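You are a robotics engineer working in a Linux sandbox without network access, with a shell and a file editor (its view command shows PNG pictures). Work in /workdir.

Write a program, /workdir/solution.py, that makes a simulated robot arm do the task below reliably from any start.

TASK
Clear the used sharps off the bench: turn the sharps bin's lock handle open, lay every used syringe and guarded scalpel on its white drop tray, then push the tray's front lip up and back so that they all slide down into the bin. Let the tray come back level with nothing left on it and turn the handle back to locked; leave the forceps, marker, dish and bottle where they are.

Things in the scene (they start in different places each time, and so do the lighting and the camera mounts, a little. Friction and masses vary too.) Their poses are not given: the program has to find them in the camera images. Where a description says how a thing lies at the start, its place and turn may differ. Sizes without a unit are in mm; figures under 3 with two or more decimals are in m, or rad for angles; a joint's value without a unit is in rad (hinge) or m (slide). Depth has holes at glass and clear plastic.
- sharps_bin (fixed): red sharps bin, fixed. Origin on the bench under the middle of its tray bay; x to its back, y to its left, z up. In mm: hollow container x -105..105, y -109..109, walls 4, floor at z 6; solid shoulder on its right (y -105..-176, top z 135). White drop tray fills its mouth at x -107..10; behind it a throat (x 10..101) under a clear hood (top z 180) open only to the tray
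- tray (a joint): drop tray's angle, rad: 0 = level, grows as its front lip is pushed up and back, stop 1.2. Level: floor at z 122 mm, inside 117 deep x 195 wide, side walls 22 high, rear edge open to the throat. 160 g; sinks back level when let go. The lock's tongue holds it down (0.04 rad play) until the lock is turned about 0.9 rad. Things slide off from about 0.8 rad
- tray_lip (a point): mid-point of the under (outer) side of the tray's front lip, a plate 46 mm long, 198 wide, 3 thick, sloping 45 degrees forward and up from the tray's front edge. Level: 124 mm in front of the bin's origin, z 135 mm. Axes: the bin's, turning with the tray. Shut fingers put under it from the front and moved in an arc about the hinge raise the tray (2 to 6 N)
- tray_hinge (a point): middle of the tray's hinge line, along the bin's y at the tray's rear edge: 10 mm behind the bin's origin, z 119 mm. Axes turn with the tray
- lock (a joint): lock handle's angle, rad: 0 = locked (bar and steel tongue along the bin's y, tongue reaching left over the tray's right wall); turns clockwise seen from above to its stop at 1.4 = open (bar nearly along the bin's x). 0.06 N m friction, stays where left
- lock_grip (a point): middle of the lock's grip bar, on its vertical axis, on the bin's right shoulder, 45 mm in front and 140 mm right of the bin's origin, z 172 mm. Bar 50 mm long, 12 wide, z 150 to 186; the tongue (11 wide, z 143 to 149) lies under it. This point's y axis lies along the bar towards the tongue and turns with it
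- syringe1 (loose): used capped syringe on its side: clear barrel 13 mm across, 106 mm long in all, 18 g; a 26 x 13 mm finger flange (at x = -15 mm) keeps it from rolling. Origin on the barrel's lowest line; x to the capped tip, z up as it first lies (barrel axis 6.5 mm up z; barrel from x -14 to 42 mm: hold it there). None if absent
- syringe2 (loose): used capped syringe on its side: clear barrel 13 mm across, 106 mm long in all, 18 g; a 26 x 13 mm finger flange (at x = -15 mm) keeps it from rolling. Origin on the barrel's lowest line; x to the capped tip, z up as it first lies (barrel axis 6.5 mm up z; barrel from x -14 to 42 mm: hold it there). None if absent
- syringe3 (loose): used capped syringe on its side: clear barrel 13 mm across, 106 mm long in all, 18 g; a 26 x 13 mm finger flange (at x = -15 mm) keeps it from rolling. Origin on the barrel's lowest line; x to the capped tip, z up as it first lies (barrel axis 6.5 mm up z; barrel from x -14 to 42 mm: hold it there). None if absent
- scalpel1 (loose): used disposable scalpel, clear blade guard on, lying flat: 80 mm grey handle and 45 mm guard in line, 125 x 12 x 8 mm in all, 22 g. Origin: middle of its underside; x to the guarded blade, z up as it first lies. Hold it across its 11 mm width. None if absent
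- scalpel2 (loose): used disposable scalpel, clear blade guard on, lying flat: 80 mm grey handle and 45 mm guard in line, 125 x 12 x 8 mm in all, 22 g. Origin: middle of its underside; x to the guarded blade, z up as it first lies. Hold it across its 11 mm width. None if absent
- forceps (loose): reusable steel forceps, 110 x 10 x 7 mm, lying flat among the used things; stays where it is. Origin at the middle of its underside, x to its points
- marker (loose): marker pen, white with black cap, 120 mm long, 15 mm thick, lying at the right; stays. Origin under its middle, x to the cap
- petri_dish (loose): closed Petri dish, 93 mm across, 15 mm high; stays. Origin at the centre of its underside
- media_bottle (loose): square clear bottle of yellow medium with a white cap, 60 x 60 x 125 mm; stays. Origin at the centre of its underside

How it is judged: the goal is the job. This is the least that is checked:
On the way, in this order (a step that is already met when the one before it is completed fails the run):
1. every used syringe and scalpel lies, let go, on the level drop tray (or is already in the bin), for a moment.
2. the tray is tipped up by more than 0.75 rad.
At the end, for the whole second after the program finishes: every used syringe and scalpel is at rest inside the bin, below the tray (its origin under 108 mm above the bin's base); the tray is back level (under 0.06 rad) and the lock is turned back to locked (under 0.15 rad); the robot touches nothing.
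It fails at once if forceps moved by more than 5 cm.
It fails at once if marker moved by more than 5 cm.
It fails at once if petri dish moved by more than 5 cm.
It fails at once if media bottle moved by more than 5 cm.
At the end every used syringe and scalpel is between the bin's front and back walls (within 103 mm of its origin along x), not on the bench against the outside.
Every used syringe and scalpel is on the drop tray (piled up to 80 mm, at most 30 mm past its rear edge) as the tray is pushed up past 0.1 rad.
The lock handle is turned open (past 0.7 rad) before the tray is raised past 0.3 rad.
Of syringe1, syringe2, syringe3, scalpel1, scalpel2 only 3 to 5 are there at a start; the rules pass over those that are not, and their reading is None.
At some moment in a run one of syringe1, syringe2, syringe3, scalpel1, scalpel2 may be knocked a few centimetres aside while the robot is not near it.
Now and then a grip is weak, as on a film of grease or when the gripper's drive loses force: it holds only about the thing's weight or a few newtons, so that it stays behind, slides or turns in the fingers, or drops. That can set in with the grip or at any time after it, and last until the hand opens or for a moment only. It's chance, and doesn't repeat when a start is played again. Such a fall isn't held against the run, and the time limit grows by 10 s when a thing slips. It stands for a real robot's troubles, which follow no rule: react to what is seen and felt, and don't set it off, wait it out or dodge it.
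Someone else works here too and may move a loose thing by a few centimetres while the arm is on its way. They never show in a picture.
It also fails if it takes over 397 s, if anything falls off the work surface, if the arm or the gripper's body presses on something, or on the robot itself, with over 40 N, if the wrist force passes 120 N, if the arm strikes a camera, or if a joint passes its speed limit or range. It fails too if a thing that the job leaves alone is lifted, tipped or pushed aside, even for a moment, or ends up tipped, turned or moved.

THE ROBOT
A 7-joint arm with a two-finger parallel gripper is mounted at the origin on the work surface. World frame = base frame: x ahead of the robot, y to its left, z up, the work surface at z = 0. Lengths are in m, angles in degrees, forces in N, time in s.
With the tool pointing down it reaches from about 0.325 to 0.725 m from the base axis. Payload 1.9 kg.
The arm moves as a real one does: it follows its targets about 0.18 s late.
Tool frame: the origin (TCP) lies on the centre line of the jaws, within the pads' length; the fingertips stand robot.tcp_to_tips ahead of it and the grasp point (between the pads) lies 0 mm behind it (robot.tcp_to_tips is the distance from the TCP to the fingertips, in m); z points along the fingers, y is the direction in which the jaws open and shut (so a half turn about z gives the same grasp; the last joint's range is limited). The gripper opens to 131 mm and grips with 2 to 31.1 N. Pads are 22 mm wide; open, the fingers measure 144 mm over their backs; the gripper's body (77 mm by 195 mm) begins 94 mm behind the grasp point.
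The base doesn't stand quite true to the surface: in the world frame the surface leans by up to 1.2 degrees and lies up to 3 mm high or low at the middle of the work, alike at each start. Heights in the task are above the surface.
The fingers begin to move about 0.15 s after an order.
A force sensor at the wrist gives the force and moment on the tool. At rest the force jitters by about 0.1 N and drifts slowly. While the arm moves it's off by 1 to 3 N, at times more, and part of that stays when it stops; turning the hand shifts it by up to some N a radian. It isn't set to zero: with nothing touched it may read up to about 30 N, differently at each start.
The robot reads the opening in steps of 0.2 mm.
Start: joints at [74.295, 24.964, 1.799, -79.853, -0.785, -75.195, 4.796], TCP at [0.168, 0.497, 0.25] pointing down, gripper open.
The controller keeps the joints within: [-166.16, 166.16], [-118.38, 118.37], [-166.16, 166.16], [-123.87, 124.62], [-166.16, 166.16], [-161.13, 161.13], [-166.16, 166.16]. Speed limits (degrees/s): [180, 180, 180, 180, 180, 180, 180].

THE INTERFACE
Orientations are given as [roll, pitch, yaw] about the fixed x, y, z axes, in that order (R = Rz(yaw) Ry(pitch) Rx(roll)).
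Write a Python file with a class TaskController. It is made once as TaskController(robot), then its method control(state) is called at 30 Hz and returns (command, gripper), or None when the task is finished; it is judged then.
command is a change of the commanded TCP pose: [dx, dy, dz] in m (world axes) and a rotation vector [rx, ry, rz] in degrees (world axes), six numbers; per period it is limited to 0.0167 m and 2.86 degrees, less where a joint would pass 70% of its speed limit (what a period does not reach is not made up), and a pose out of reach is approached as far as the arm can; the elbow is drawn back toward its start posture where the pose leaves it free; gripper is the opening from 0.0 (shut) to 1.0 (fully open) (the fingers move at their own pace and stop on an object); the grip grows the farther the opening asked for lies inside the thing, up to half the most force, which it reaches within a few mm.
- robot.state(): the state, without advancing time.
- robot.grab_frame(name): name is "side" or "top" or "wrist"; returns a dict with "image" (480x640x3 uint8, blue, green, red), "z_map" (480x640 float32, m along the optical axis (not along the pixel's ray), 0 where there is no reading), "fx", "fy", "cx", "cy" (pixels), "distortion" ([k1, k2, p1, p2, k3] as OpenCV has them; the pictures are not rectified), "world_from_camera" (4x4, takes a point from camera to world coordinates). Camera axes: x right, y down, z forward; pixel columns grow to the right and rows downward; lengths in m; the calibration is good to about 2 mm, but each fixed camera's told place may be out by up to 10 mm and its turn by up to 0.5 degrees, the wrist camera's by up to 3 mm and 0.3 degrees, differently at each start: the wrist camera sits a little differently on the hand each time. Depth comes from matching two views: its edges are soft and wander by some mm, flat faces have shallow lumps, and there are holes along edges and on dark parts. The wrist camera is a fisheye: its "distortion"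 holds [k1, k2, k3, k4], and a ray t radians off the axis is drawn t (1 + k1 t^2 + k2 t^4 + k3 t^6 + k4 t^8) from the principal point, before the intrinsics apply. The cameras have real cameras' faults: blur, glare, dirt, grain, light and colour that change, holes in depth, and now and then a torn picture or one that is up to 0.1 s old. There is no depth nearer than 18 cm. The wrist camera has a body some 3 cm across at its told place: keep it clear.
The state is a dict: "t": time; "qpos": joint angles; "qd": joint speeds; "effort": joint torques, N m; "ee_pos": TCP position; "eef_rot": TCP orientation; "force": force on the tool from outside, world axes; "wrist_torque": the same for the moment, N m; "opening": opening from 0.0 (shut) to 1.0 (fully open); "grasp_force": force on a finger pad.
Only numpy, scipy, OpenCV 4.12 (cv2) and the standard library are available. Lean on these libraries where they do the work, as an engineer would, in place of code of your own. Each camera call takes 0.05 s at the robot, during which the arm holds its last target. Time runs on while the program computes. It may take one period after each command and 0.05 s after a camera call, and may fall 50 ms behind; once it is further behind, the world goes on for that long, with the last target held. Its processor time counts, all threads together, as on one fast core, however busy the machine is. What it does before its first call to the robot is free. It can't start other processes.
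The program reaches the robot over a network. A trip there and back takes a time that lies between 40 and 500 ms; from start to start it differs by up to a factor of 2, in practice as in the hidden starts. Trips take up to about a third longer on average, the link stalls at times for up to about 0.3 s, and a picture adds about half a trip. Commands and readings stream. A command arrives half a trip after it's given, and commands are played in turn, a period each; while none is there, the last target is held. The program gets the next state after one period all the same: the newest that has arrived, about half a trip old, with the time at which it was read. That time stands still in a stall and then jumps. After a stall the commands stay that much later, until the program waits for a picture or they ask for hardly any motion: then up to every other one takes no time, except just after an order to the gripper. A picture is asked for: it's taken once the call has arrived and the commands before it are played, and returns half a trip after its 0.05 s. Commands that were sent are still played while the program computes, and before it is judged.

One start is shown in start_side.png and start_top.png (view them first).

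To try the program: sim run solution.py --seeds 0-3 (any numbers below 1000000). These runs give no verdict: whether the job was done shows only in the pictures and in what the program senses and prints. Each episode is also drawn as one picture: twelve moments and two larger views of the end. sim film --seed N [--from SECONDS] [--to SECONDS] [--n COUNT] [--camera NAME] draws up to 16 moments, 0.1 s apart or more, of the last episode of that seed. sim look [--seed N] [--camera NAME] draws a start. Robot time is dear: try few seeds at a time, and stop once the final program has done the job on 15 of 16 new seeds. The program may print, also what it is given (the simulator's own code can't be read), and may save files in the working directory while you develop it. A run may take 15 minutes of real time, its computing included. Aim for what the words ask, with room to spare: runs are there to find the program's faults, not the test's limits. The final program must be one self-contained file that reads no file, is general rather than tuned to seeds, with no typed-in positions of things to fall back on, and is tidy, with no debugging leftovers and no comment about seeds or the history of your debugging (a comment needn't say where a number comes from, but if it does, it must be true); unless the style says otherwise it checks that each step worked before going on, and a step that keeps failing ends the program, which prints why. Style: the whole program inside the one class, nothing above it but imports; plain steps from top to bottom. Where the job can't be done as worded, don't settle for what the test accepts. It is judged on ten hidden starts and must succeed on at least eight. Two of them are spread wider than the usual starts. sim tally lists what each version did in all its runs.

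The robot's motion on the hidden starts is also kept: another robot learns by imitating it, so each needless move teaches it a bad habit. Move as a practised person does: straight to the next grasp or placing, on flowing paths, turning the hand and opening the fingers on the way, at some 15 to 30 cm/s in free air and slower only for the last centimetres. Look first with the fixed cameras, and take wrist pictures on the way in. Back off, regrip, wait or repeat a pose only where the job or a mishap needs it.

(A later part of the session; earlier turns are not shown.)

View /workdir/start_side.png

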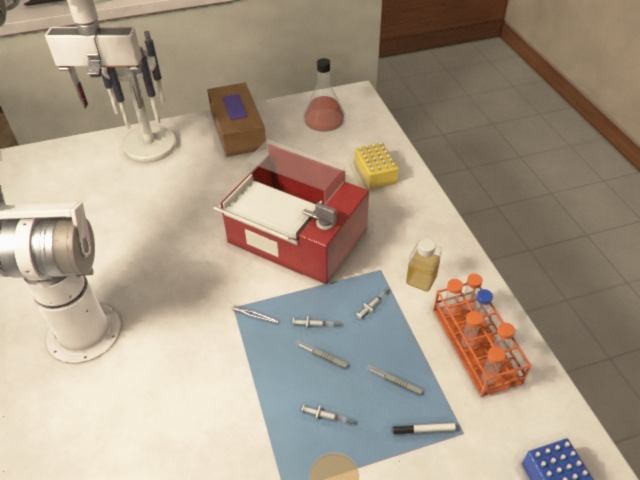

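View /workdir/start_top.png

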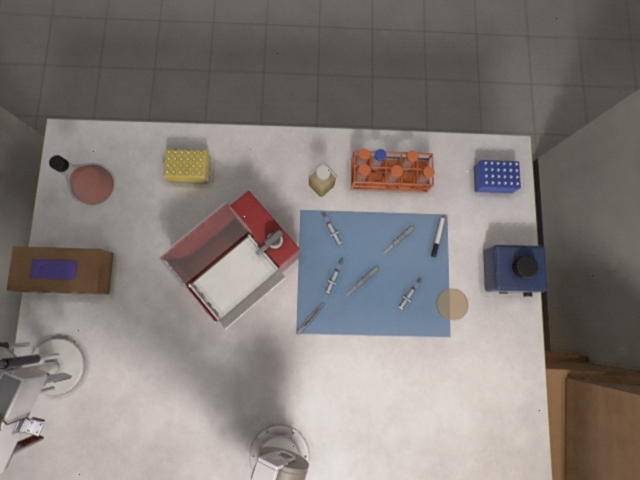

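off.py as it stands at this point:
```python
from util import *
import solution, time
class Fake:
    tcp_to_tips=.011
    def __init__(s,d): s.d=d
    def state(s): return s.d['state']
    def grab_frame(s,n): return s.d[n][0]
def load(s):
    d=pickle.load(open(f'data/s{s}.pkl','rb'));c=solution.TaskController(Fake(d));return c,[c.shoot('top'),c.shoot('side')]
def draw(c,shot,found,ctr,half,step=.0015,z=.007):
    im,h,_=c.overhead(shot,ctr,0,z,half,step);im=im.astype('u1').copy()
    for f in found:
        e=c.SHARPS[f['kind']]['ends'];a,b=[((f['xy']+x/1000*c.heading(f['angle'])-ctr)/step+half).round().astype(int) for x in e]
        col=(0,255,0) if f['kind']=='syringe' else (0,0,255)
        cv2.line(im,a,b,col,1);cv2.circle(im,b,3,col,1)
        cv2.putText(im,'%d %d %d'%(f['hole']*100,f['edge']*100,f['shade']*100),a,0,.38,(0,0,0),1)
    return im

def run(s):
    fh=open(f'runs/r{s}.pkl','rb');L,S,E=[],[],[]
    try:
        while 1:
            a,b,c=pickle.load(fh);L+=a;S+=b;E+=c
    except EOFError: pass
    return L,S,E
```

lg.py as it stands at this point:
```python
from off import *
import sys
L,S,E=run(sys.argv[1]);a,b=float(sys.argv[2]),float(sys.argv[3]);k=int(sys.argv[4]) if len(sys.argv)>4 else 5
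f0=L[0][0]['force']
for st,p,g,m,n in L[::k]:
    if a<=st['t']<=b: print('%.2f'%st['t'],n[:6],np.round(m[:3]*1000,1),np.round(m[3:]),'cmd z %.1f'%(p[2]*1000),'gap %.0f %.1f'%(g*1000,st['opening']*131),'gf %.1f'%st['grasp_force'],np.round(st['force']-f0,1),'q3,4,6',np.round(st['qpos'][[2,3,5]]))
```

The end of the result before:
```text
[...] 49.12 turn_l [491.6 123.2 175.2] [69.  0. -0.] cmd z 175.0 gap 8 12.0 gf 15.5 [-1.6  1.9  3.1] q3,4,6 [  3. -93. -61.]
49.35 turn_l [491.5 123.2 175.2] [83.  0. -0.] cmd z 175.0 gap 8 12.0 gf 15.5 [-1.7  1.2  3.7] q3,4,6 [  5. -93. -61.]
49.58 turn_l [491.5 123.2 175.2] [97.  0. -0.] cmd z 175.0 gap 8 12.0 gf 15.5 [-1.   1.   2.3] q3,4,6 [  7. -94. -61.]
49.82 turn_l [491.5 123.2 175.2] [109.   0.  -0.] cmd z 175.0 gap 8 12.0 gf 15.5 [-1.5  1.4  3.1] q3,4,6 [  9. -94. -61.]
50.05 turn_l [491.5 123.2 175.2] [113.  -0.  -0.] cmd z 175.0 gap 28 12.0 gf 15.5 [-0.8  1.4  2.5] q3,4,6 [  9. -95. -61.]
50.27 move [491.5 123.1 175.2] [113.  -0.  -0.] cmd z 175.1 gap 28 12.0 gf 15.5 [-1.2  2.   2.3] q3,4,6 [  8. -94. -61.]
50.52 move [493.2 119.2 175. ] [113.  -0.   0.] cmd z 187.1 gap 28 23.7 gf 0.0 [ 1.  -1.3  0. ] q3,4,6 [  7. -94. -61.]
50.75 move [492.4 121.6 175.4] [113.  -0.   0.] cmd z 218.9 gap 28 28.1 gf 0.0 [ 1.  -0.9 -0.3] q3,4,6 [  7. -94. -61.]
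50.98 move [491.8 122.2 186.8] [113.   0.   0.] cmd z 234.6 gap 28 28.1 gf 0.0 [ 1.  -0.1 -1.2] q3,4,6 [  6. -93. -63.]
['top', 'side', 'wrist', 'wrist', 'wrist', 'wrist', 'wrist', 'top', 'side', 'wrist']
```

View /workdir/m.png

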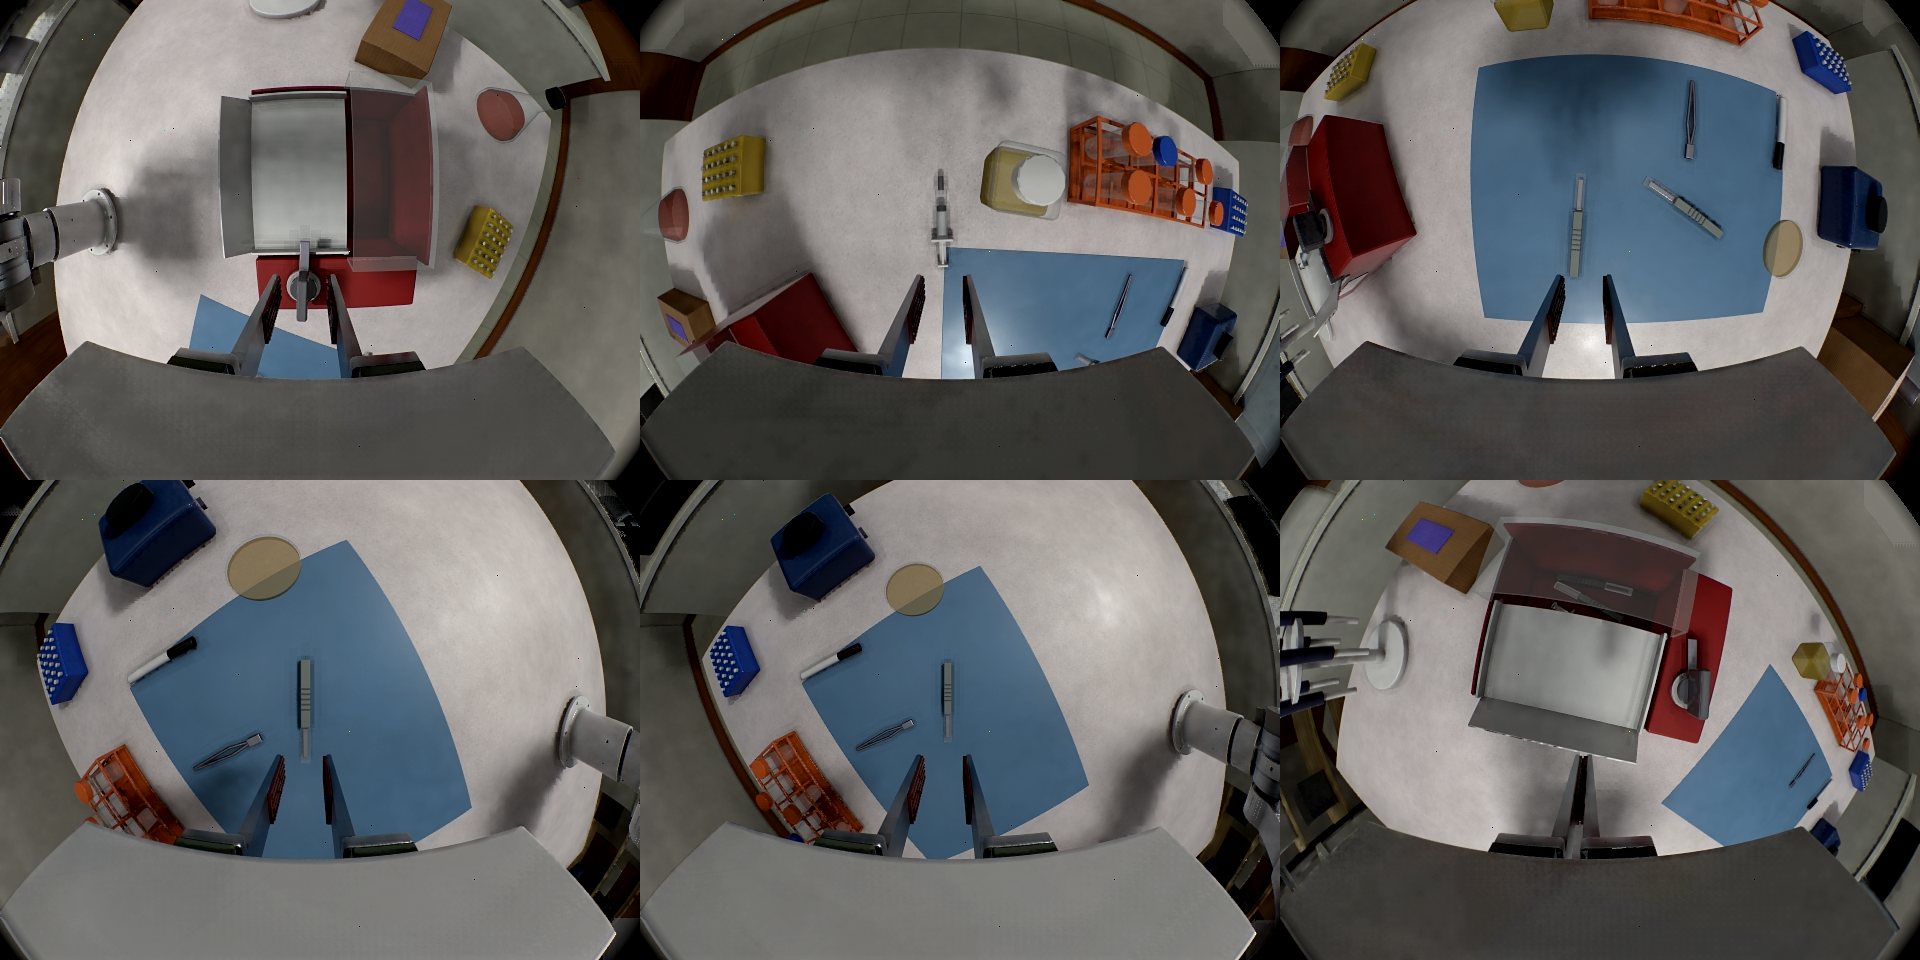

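```bash
cd /workdir; cat > fing.py <<'E'
from off import *
import sys
c,_=load(0)
def shift(c,shot,hand,gap,dbg=None):
    y,z=np.meshgrid(np.arange(-.03,.0301,.00025),np.arange(-.02,.0061,.002))
    pts=hand[:3]+c.rotation(hand).apply(np.c_[np.full(y.size,-.011),y.ravel(),z.ravel()])
    px=cv2.fisheye.projectPoints(((pts-shot['t'])@shot['R'])[None],np.zeros(3),np.zeros(3),shot['K'],shot['D'])[0].reshape(y.shape+(2,)).astype('f4')
    im=cv2.remap(shot['image'],px,None,cv2.INTER_LINEAR)
    if dbg is not None: dbg.append(cv2.resize(im,None,fx=3,fy=4,interpolation=0))
    prof=np.median(im.max(axis=2),axis=0).astype(float)
    from scipy.ndimage import gaussian_filter1d as gf
    g=gf(np.sqrt(prof),2,order=1);Y=y[0]
    a=np.where(abs(Y+gap/2)<.007,g,-9).argmax();b=np.where(abs(Y-gap/2)<.007,-g,-9).argmax()
    return (Y[a]+Y[b])/2*1000,(Y[b]-Y[a]-gap)*1000,g[a],-g[b]
if __name__=='__main__':
  dbg=[]
  for sd in sys.argv[1:]:
    L,S,E=run(sd)
    for shot,pose,gap,i,st,b in S:
        if shot['name']=='wrist' and gap>.02:
            c.state=st;h=c.measured_pose();print(sd,np.round(c.rotation(h).inv().apply(shot['t']-h[:3])*1000,1),np.round(shift(c,shot,h,st['opening']*.131,dbg),2))
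  cv2.imwrite('m.png',np.vstack(dbg))
E
python3 fing.py 4; python3 - <<'E'
from fing import *
log,pics=pickle.load(open('data/ex.pkl','rb'))
for n,f,st,*_ in pics[:6]:
    c.robot.d['wrist']=[f];shot=c.shoot('wrist');c.state=st;h=c.measured_pose();print(np.round(shift(c,shot,h,st['opening']*.131),2))
L,S,E=run(4);f0=L[0][0]['force']
for st,p,g,m,n in L:
    if np.linalg.norm(st['force']-f0)>6 and n=='load_tray' and st['t']>10: print('%.2f'%st['t'],m.round(3),st['force']-f0,st['opening']*131)
E
```

View /workdir/m.png

```text
4 [  76.2    7.7 -166.5] [-0.25  1.09  1.66  1.46]
4 [  75.3    7.2 -166.5] [-0.5   0.47  1.64  1.23]
4 [  75.9    7.9 -167.9] [0.13 0.72 1.46 1.28]
4 [  75.5    8.6 -166. ] [1.13 0.72 0.93 1.25]
4 [  75.9    8.1 -165.4] [0.63 0.72 0.99 1.32]
[ 0.63 -0.14  1.83  1.5 ]
[ 0.63 -0.14  1.67  0.9 ]
[ 1.   -0.39  1.81  0.98]
[ 2.38 -1.14  1.07  1.34]
[ 1.   -0.39  1.19  1.58]
[ 1.25 -0.39  1.1   1.59]
25.15 [  0.423   0.248   0.138 -65.414   0.063   0.057] [-0.1854  2.7806  8.0515] 9.793552812071331
25.18 [  0.423   0.248   0.139 -65.396   0.088   0.048] [0.2989 2.4882 6.2048] 9.793552812071331
25.22 [  0.423   0.248   0.138 -65.41    0.109   0.06 ] [-0.8049  2.5621  7.8003] 10.01118731900625
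25.25 [  0.423   0.248   0.138 -65.408   0.104   0.057] [-1.3665  2.3085  9.2836] 10.01118731900625
25.28 [  0.423   0.248   0.138 -65.408   0.104   0.057] [-1.3542  2.457  10.0863] 10.01118731900625
25.32 [  0.423   0.248   0.138 -65.408   0.101   0.055] [-1.7782  2.3424 10.7619] 10.01118731900625
```

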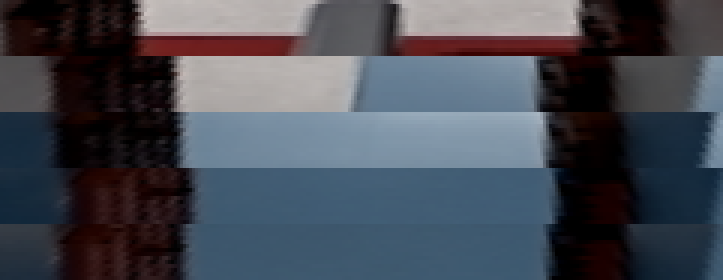

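```bash
cd /workdir; python3 lg.py 4 16 17.2 3; echo; python3 lg.py 4 21.2 22.6 3; echo; python3 lg.py 4 24.4 25.9 2; echo;  python3 lg.py 4 35.2 36.6 3; sim film --seed 4 --from 24.6 --to 25.8 --n 6 --camera wrist
```

```text
16.02 load_t [451.6 259.1 187.8] [-65.   0. -20.] cmd z 140.8 gap 0 12.2 gf 15.5 [ 0.7  1.5 -1. ] q3,4,6 [-30. -81. -67.]
16.12 load_t [451.4 259.1 173.3] [-65.   0. -20.] cmd z 139.0 gap 0 12.2 gf 15.5 [ 2.   2.3 -1.1] q3,4,6 [-29. -82. -65.]
16.22 load_t [451.4 259.  161.1] [-65.   0. -20.] cmd z 138.6 gap 0 12.2 gf 15.5 [ 1.2  2.3 -1. ] q3,4,6 [-28. -83. -64.]
16.32 load_t [451.4 258.9 151.9] [-65.   0. -20.] cmd z 138.6 gap 19 12.2 gf 15.5 [ 1.4  2.  -0.9] q3,4,6 [-27. -84. -63.]
16.41 load_t [451.5 258.9 146. ] [-65.   0. -20.] cmd z 138.6 gap 19 12.2 gf 15.5 [ 1.1  2.5 -0.9] q3,4,6 [-26. -84. -62.]
16.52 load_t [451.5 258.8 141.8] [-65.   0. -20.] cmd z 138.6 gap 19 12.2 gf 15.5 [ 1.2  2.1 -0.5] q3,4,6 [-26. -85. -61.]
16.62 load_t [451.4 258.7 139.4] [-65.  -0. -20.] cmd z 139.0 gap 19 12.2 gf 15.5 [ 1.7  1.8 -1.1] q3,4,6 [-25. -85. -61.]
16.72 load_t [451.5 258.7 139. ] [-65.  -0. -20.] cmd z 141.8 gap 19 12.2 gf 15.5 [ 1.2  2.4 -0.3] q3,4,6 [-25. -85. -61.]
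16.81 load_t [451.6 258.7 138.9] [-65.   0. -20.] cmd z 151.0 gap 19 17.6 gf 0.0 [ 1.2  2.2 -0.2] q3,4,6 [-24. -85. -61.]
16.92 load_t [451.6 258.8 138.9] [-65.   0. -20.] cmd z 168.8 gap 19 18.9 gf 0.0 [ 1.4  2.2 -0.4] q3,4,6 [-23. -85. -61.]
17.01 load_t [451.6 258.9 138.9] [-65.   0. -20.] cmd z 191.3 gap 19 18.9 gf 0.0 [ 1.3  2.2 -0.2] q3,4,6 [-23. -85. -61.]
17.12 load_t [451.5 258.9 140. ] [-65.  -0. -20.] cmd z 209.0 gap 19 18.9 gf 0.0 [ 0.8  2.1 -0.5] q3,4,6 [-22. -86. -61.]

21.25 load_t [ 451.5 -175.6   49.5] [-3.  0.  0.] cmd z 13.1 gap 30 30.0 gf 0.0 [-0.7  2.3  0.3] q3,4,6 [  -7. -101.  -43.]
21.35 load_t [ 454.1 -174.6   35.8] [-4.  0.  0.] cmd z 12.5 gap 30 30.0 gf 0.0 [ 0.6  2.1 -0.2] q3,4,6 [  -6. -101.  -41.]
21.45 load_t [ 454.8 -174.3   26.2] [-4.  0.  0.] cmd z 12.5 gap 0 30.0 gf 0.0 [ 0.4  1.8 -0.1] q3,4,6 [  -6. -101.  -40.]
21.55 load_t [ 455.2 -174.6   19.9] [-4.  0.  0.] cmd z 12.5 gap 0 30.0 gf 0.0 [-0.3  1.8  0. ] q3,4,6 [  -6. -102.  -39.]
21.65 load_t [ 455.4 -174.5   16. ] [-4.  0.  0.] cmd z 12.5 gap 0 30.0 gf 0.0 [0.2 1.9 0.1] q3,4,6 [  -6. -102.  -38.]
21.74 load_t [ 455.5 -174.7   14.2] [-4. -0.  0.] cmd z 12.5 gap 0 30.0 gf 0.0 [-0.1  1.9 -0.1] q3,4,6 [  -6. -102.  -38.]
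21.84 load_t [ 455.6 -174.8   13.4] [-4. -0. -0.] cmd z 13.4 gap 0 30.0 gf 0.0 [-0.1  1.9  0.2] q3,4,6 [  -6. -102.  -38.]
21.94 load_t [ 455.6 -174.8   13.1] [-4. -0. -0.] cmd z 17.9 gap 0 24.2 gf 0.0 [0.  1.7 0.4] q3,4,6 [  -5. -102.  -38.]
22.05 load_t [ 455.6 -174.8   12.9] [-4. -0. -0.] cmd z 29.5 gap 0 10.7 gf 15.5 [0.1 1.8 1.1] q3,4,6 [  -5. -102.  -38.]
22.15 load_t [ 455.6 -174.8   12.9] [-4. -0.  0.] cmd z 47.0 gap 0 10.7 gf 15.6 [-0.   2.2  2.9] q3,4,6 [  -5. -102.  -38.]
22.24 load_t [ 455.6 -174.8   12.9] [-4. -0.  0.] cmd z 65.3 gap 0 10.7 gf 15.6 [0.1 2.2 2. ] q3,4,6 [  -5. -102.  -38.]
22.35 load_t [ 454.5 -174.4   14.1] [-4.  0.  0.] cmd z 81.1 gap 0 10.7 gf 15.5 [ 0.5  1.8 -1.1] q3,4,6 [  -5. -102.  -38.]
22.45 load_t [ 453.7 -174.    20.8] [-4.  0.  0.] cmd z 95.3 gap 0 10.7 gf 15.5 [ 0.2  2.5 -1.4] q3,4,6 [  -5. -102.  -39.]
22.55 load_t [ 453.8 -172.3   34. ] [-5.  0.  0.] cmd z 109.5 gap 0 10.7 gf 15.5 [ 0.6  1.4 -0.7] q3,4,6 [  -5. -102.  -40.]

24.44 load_t [421.5 240.7 205.9] [-64.   0.   0.] cmd z 144.6 gap 0 9.8 gf 15.5 [ 1.6  2.3 -0.5] q3,4,6 [ -9. -92. -64.]
24.51 load_t [422.6 244.4 198. ] [-65.   0.   0.] cmd z 140.8 gap 0 9.8 gf 15.6 [ 1.3  3.  -0.1] q3,4,6 [ -8. -92. -63.]
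24.58 load_t [422.6 245.8 187.2] [-65.   0.   0.] cmd z 138.2 gap 0 9.8 gf 15.5 [ 1.2  3.3 -0.9] q3,4,6 [ -8. -93. -62.]
24.65 load_t [422.3 246.8 177.8] [-65.   0.   0.] cmd z 136.5 gap 0 9.8 gf 15.5 [ 1.5  3.  -0.4] q3,4,6 [ -8. -93. -60.]
24.72 load_t [422.3 247.3 169. ] [-65.   0.   0.] cmd z 135.8 gap 0 9.8 gf 15.5 [1.8 2.7 0.4] q3,4,6 [ -8. -94. -59.]
24.78 load_t [422.3 247.3 161.1] [-65.   0.  -0.] cmd z 135.5 gap 0 9.8 gf 15.5 [1.8 2.  0.1] q3,4,6 [ -8. -95. -58.]
24.85 load_t [422.4 247.6 154.2] [-65.   0.  -0.] cmd z 135.5 gap 0 9.8 gf 15.5 [1.7 1.9 0.6] q3,4,6 [ -8. -95. -57.]
24.92 load_t [422.4 247.7 148.4] [-65.   0.   0.] cmd z 135.5 gap 19 9.8 gf 15.5 [ 1.2  1.9 -0.5] q3,4,6 [ -7. -95. -56.]
24.98 load_t [422.3 247.8 143.9] [-65.   0.   0.] cmd z 135.5 gap 19 9.8 gf 15.6 [1.3 1.4 0.3] q3,4,6 [ -7. -96. -56.]
25.05 load_t [422.4 248.2 141. ] [-65.   0.   0.] cmd z 135.5 gap 19 10.0 gf 15.6 [1.2 2.1 0.8] q3,4,6 [ -7. -96. -55.]
25.11 load_t [422.5 248.4 139.3] [-65.   0.   0.] cmd z 135.5 gap 19 9.8 gf 15.5 [1.  2.1 2.2] q3,4,6 [ -7. -96. -55.]
25.18 load_t [422.7 248.5 138.5] [-65.   0.   0.] cmd z 135.6 gap 19 9.8 gf 15.6 [0.3 2.5 6.2] q3,4,6 [ -7. -96. -55.]
25.25 load_t [422.8 248.5 138.4] [-65.   0.   0.] cmd z 136.4 gap 19 10.0 gf 15.6 [-1.4  2.3  9.3] q3,4,6 [ -7. -96. -55.]
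25.32 load_t [422.8 248.5 138.4] [-65.   0.   0.] cmd z 138.7 gap 19 10.0 gf 15.6 [-1.8  2.3 10.8] q3,4,6 [ -7. -96. -55.]
25.38 load_t [422.8 248.1 135.9] [-65.   0.   0.] cmd z 143.9 gap 19 15.7 gf 0.0 [ 2.1  2.6 -0.7] q3,4,6 [ -7. -96. -54.]
25.45 load_t [421.9 247.5 135.4] [-65.  -0.   0.] cmd z 152.9 gap 19 18.3 gf 0.0 [ 0.8  2.3 -0.3] q3,4,6 [ -6. -97. -54.]
25.52 load_t [422.5 247.8 135.6] [-65.   0.   0.] cmd z 165.8 gap 19 18.7 gf 0.0 [ 1.7  1.9 -0. ] q3,4,6 [ -6. -97. -54.]
25.58 load_t [422.1 247.6 134.9] [-65.  -0.  -0.] cmd z 181.8 gap 19 18.9 gf 0.0 [ 1.4  2.2 -0. ] q3,4,6 [ -6. -97. -54.]
25.65 load_t [422.4 247.8 135.5] [-65.  -0.   0.] cmd z 199.4 gap 19 18.9 gf 0.0 [ 1.6  1.9 -0.2] q3,4,6 [ -6. -97. -54.]
25.72 load_t [421.9 247.5 136.3] [-65.  -0.  -0.] cmd z 216.3 gap 19 18.9 gf 0.0 [ 1.4  2.1 -0.3] q3,4,6 [ -6. -97. -55.]
25.78 load_t [421.4 247.2 138.8] [-65.  -0.  -0.] cmd z 229.8 gap 19 18.9 gf 0.0 [ 1.   1.9 -0.4] q3,4,6 [ -6. -96. -55.]
25.85 load_t [421.5 247.3 144.3] [-65.  -0.  -0.] cmd z 238.1 gap 19 18.9 gf 0.0 [ 1.4  1.2 -1.1] q3,4,6 [ -6. -96. -56.]

35.21 load_t [398.4 213.4 196.2] [-67.   0.   0.] cmd z 141.6 gap 0 10.7 gf 15.5 [1.6 2.2 0.5] q3,4,6 [  11. -103.  -60.]
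35.30 load_t [398.1 223.1 186.6] [-66.   0.   0.] cmd z 137.6 gap 0 10.7 gf 15.5 [ 1.7  2.1 -0.6] q3,4,6 [  11. -104.  -59.]
35.41 load_t [397.3 227.3 171.9] [-66.   0.   0.] cmd z 135.9 gap 0 10.7 gf 15.5 [ 0.2  2.4 -0.7] q3,4,6 [  11. -104.  -57.]
35.50 load_t [397.1 228.2 160.8] [-66.   0.   0.] cmd z 135.5 gap 0 10.7 gf 15.5 [1.6 2.5 0.1] q3,4,6 [  10. -105.  -55.]
35.61 load_t [397.  228.8 150.2] [-65.   0.   0.] cmd z 135.5 gap 19 10.7 gf 15.5 [ 2.1  2.1 -0.4] q3,4,6 [   9. -105.  -54.]
35.69 load_t [397.  228.9 144.4] [-65.   0.  -0.] cmd z 135.5 gap 19 10.7 gf 15.5 [ 1.8  2.  -0.6] q3,4,6 [   9. -106.  -53.]
35.81 load_t [396.9 229.2 139.2] [-65.  -0.  -0.] cmd z 135.5 gap 19 10.7 gf 15.5 [ 1.7  1.9 -0.9] q3,4,6 [   8. -106.  -52.]
35.91 load_t [396.9 229.4 137.1] [-65.   0.  -0.] cmd z 135.9 gap 19 10.7 gf 15.5 [ 1.7  1.9 -0.2] q3,4,6 [   8. -106.  -52.]
35.99 load_t [396.6 229.2 136.2] [-65.  -0.  -0.] cmd z 138.7 gap 19 10.7 gf 15.5 [ 1.5  1.8 -0.2] q3,4,6 [   8. -106.  -52.]
36.11 load_t [396.4 229.2 135.8] [-65.  -0.  -0.] cmd z 147.6 gap 19 17.0 gf 0.0 [1.4 2.5 0.2] q3,4,6 [   7. -106.  -52.]
36.21 load_t [396.6 229.4 135.8] [-65.  -0.   0.] cmd z 161.9 gap 19 18.7 gf 0.0 [1.4 2.1 0. ] q3,4,6 [   7. -106.  -52.]
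36.30 load_t [396.6 229.4 135.8] [-65.  -0.   0.] cmd z 174.8 gap 19 18.9 gf 0.0 [1.6 2.1 0.2] q3,4,6 [   6. -106.  -52.]
36.39 load_t [396.8 229.6 136.3] [-65.   0.   0.] cmd z 181.4 gap 19 18.9 gf 0.0 [ 1.3  2.3 -0.2] q3,4,6 [   6. -105.  -52.]
36.51 load_t [396.1 229.1 139.8] [-65.  -0.  -0.] cmd z 183.4 gap 19 18.9 gf 0.0 [ 1.4  2.  -0.9] q3,4,6 [   6. -105.  -53.]
picture: /workdir/pics/part_1_4.png
```

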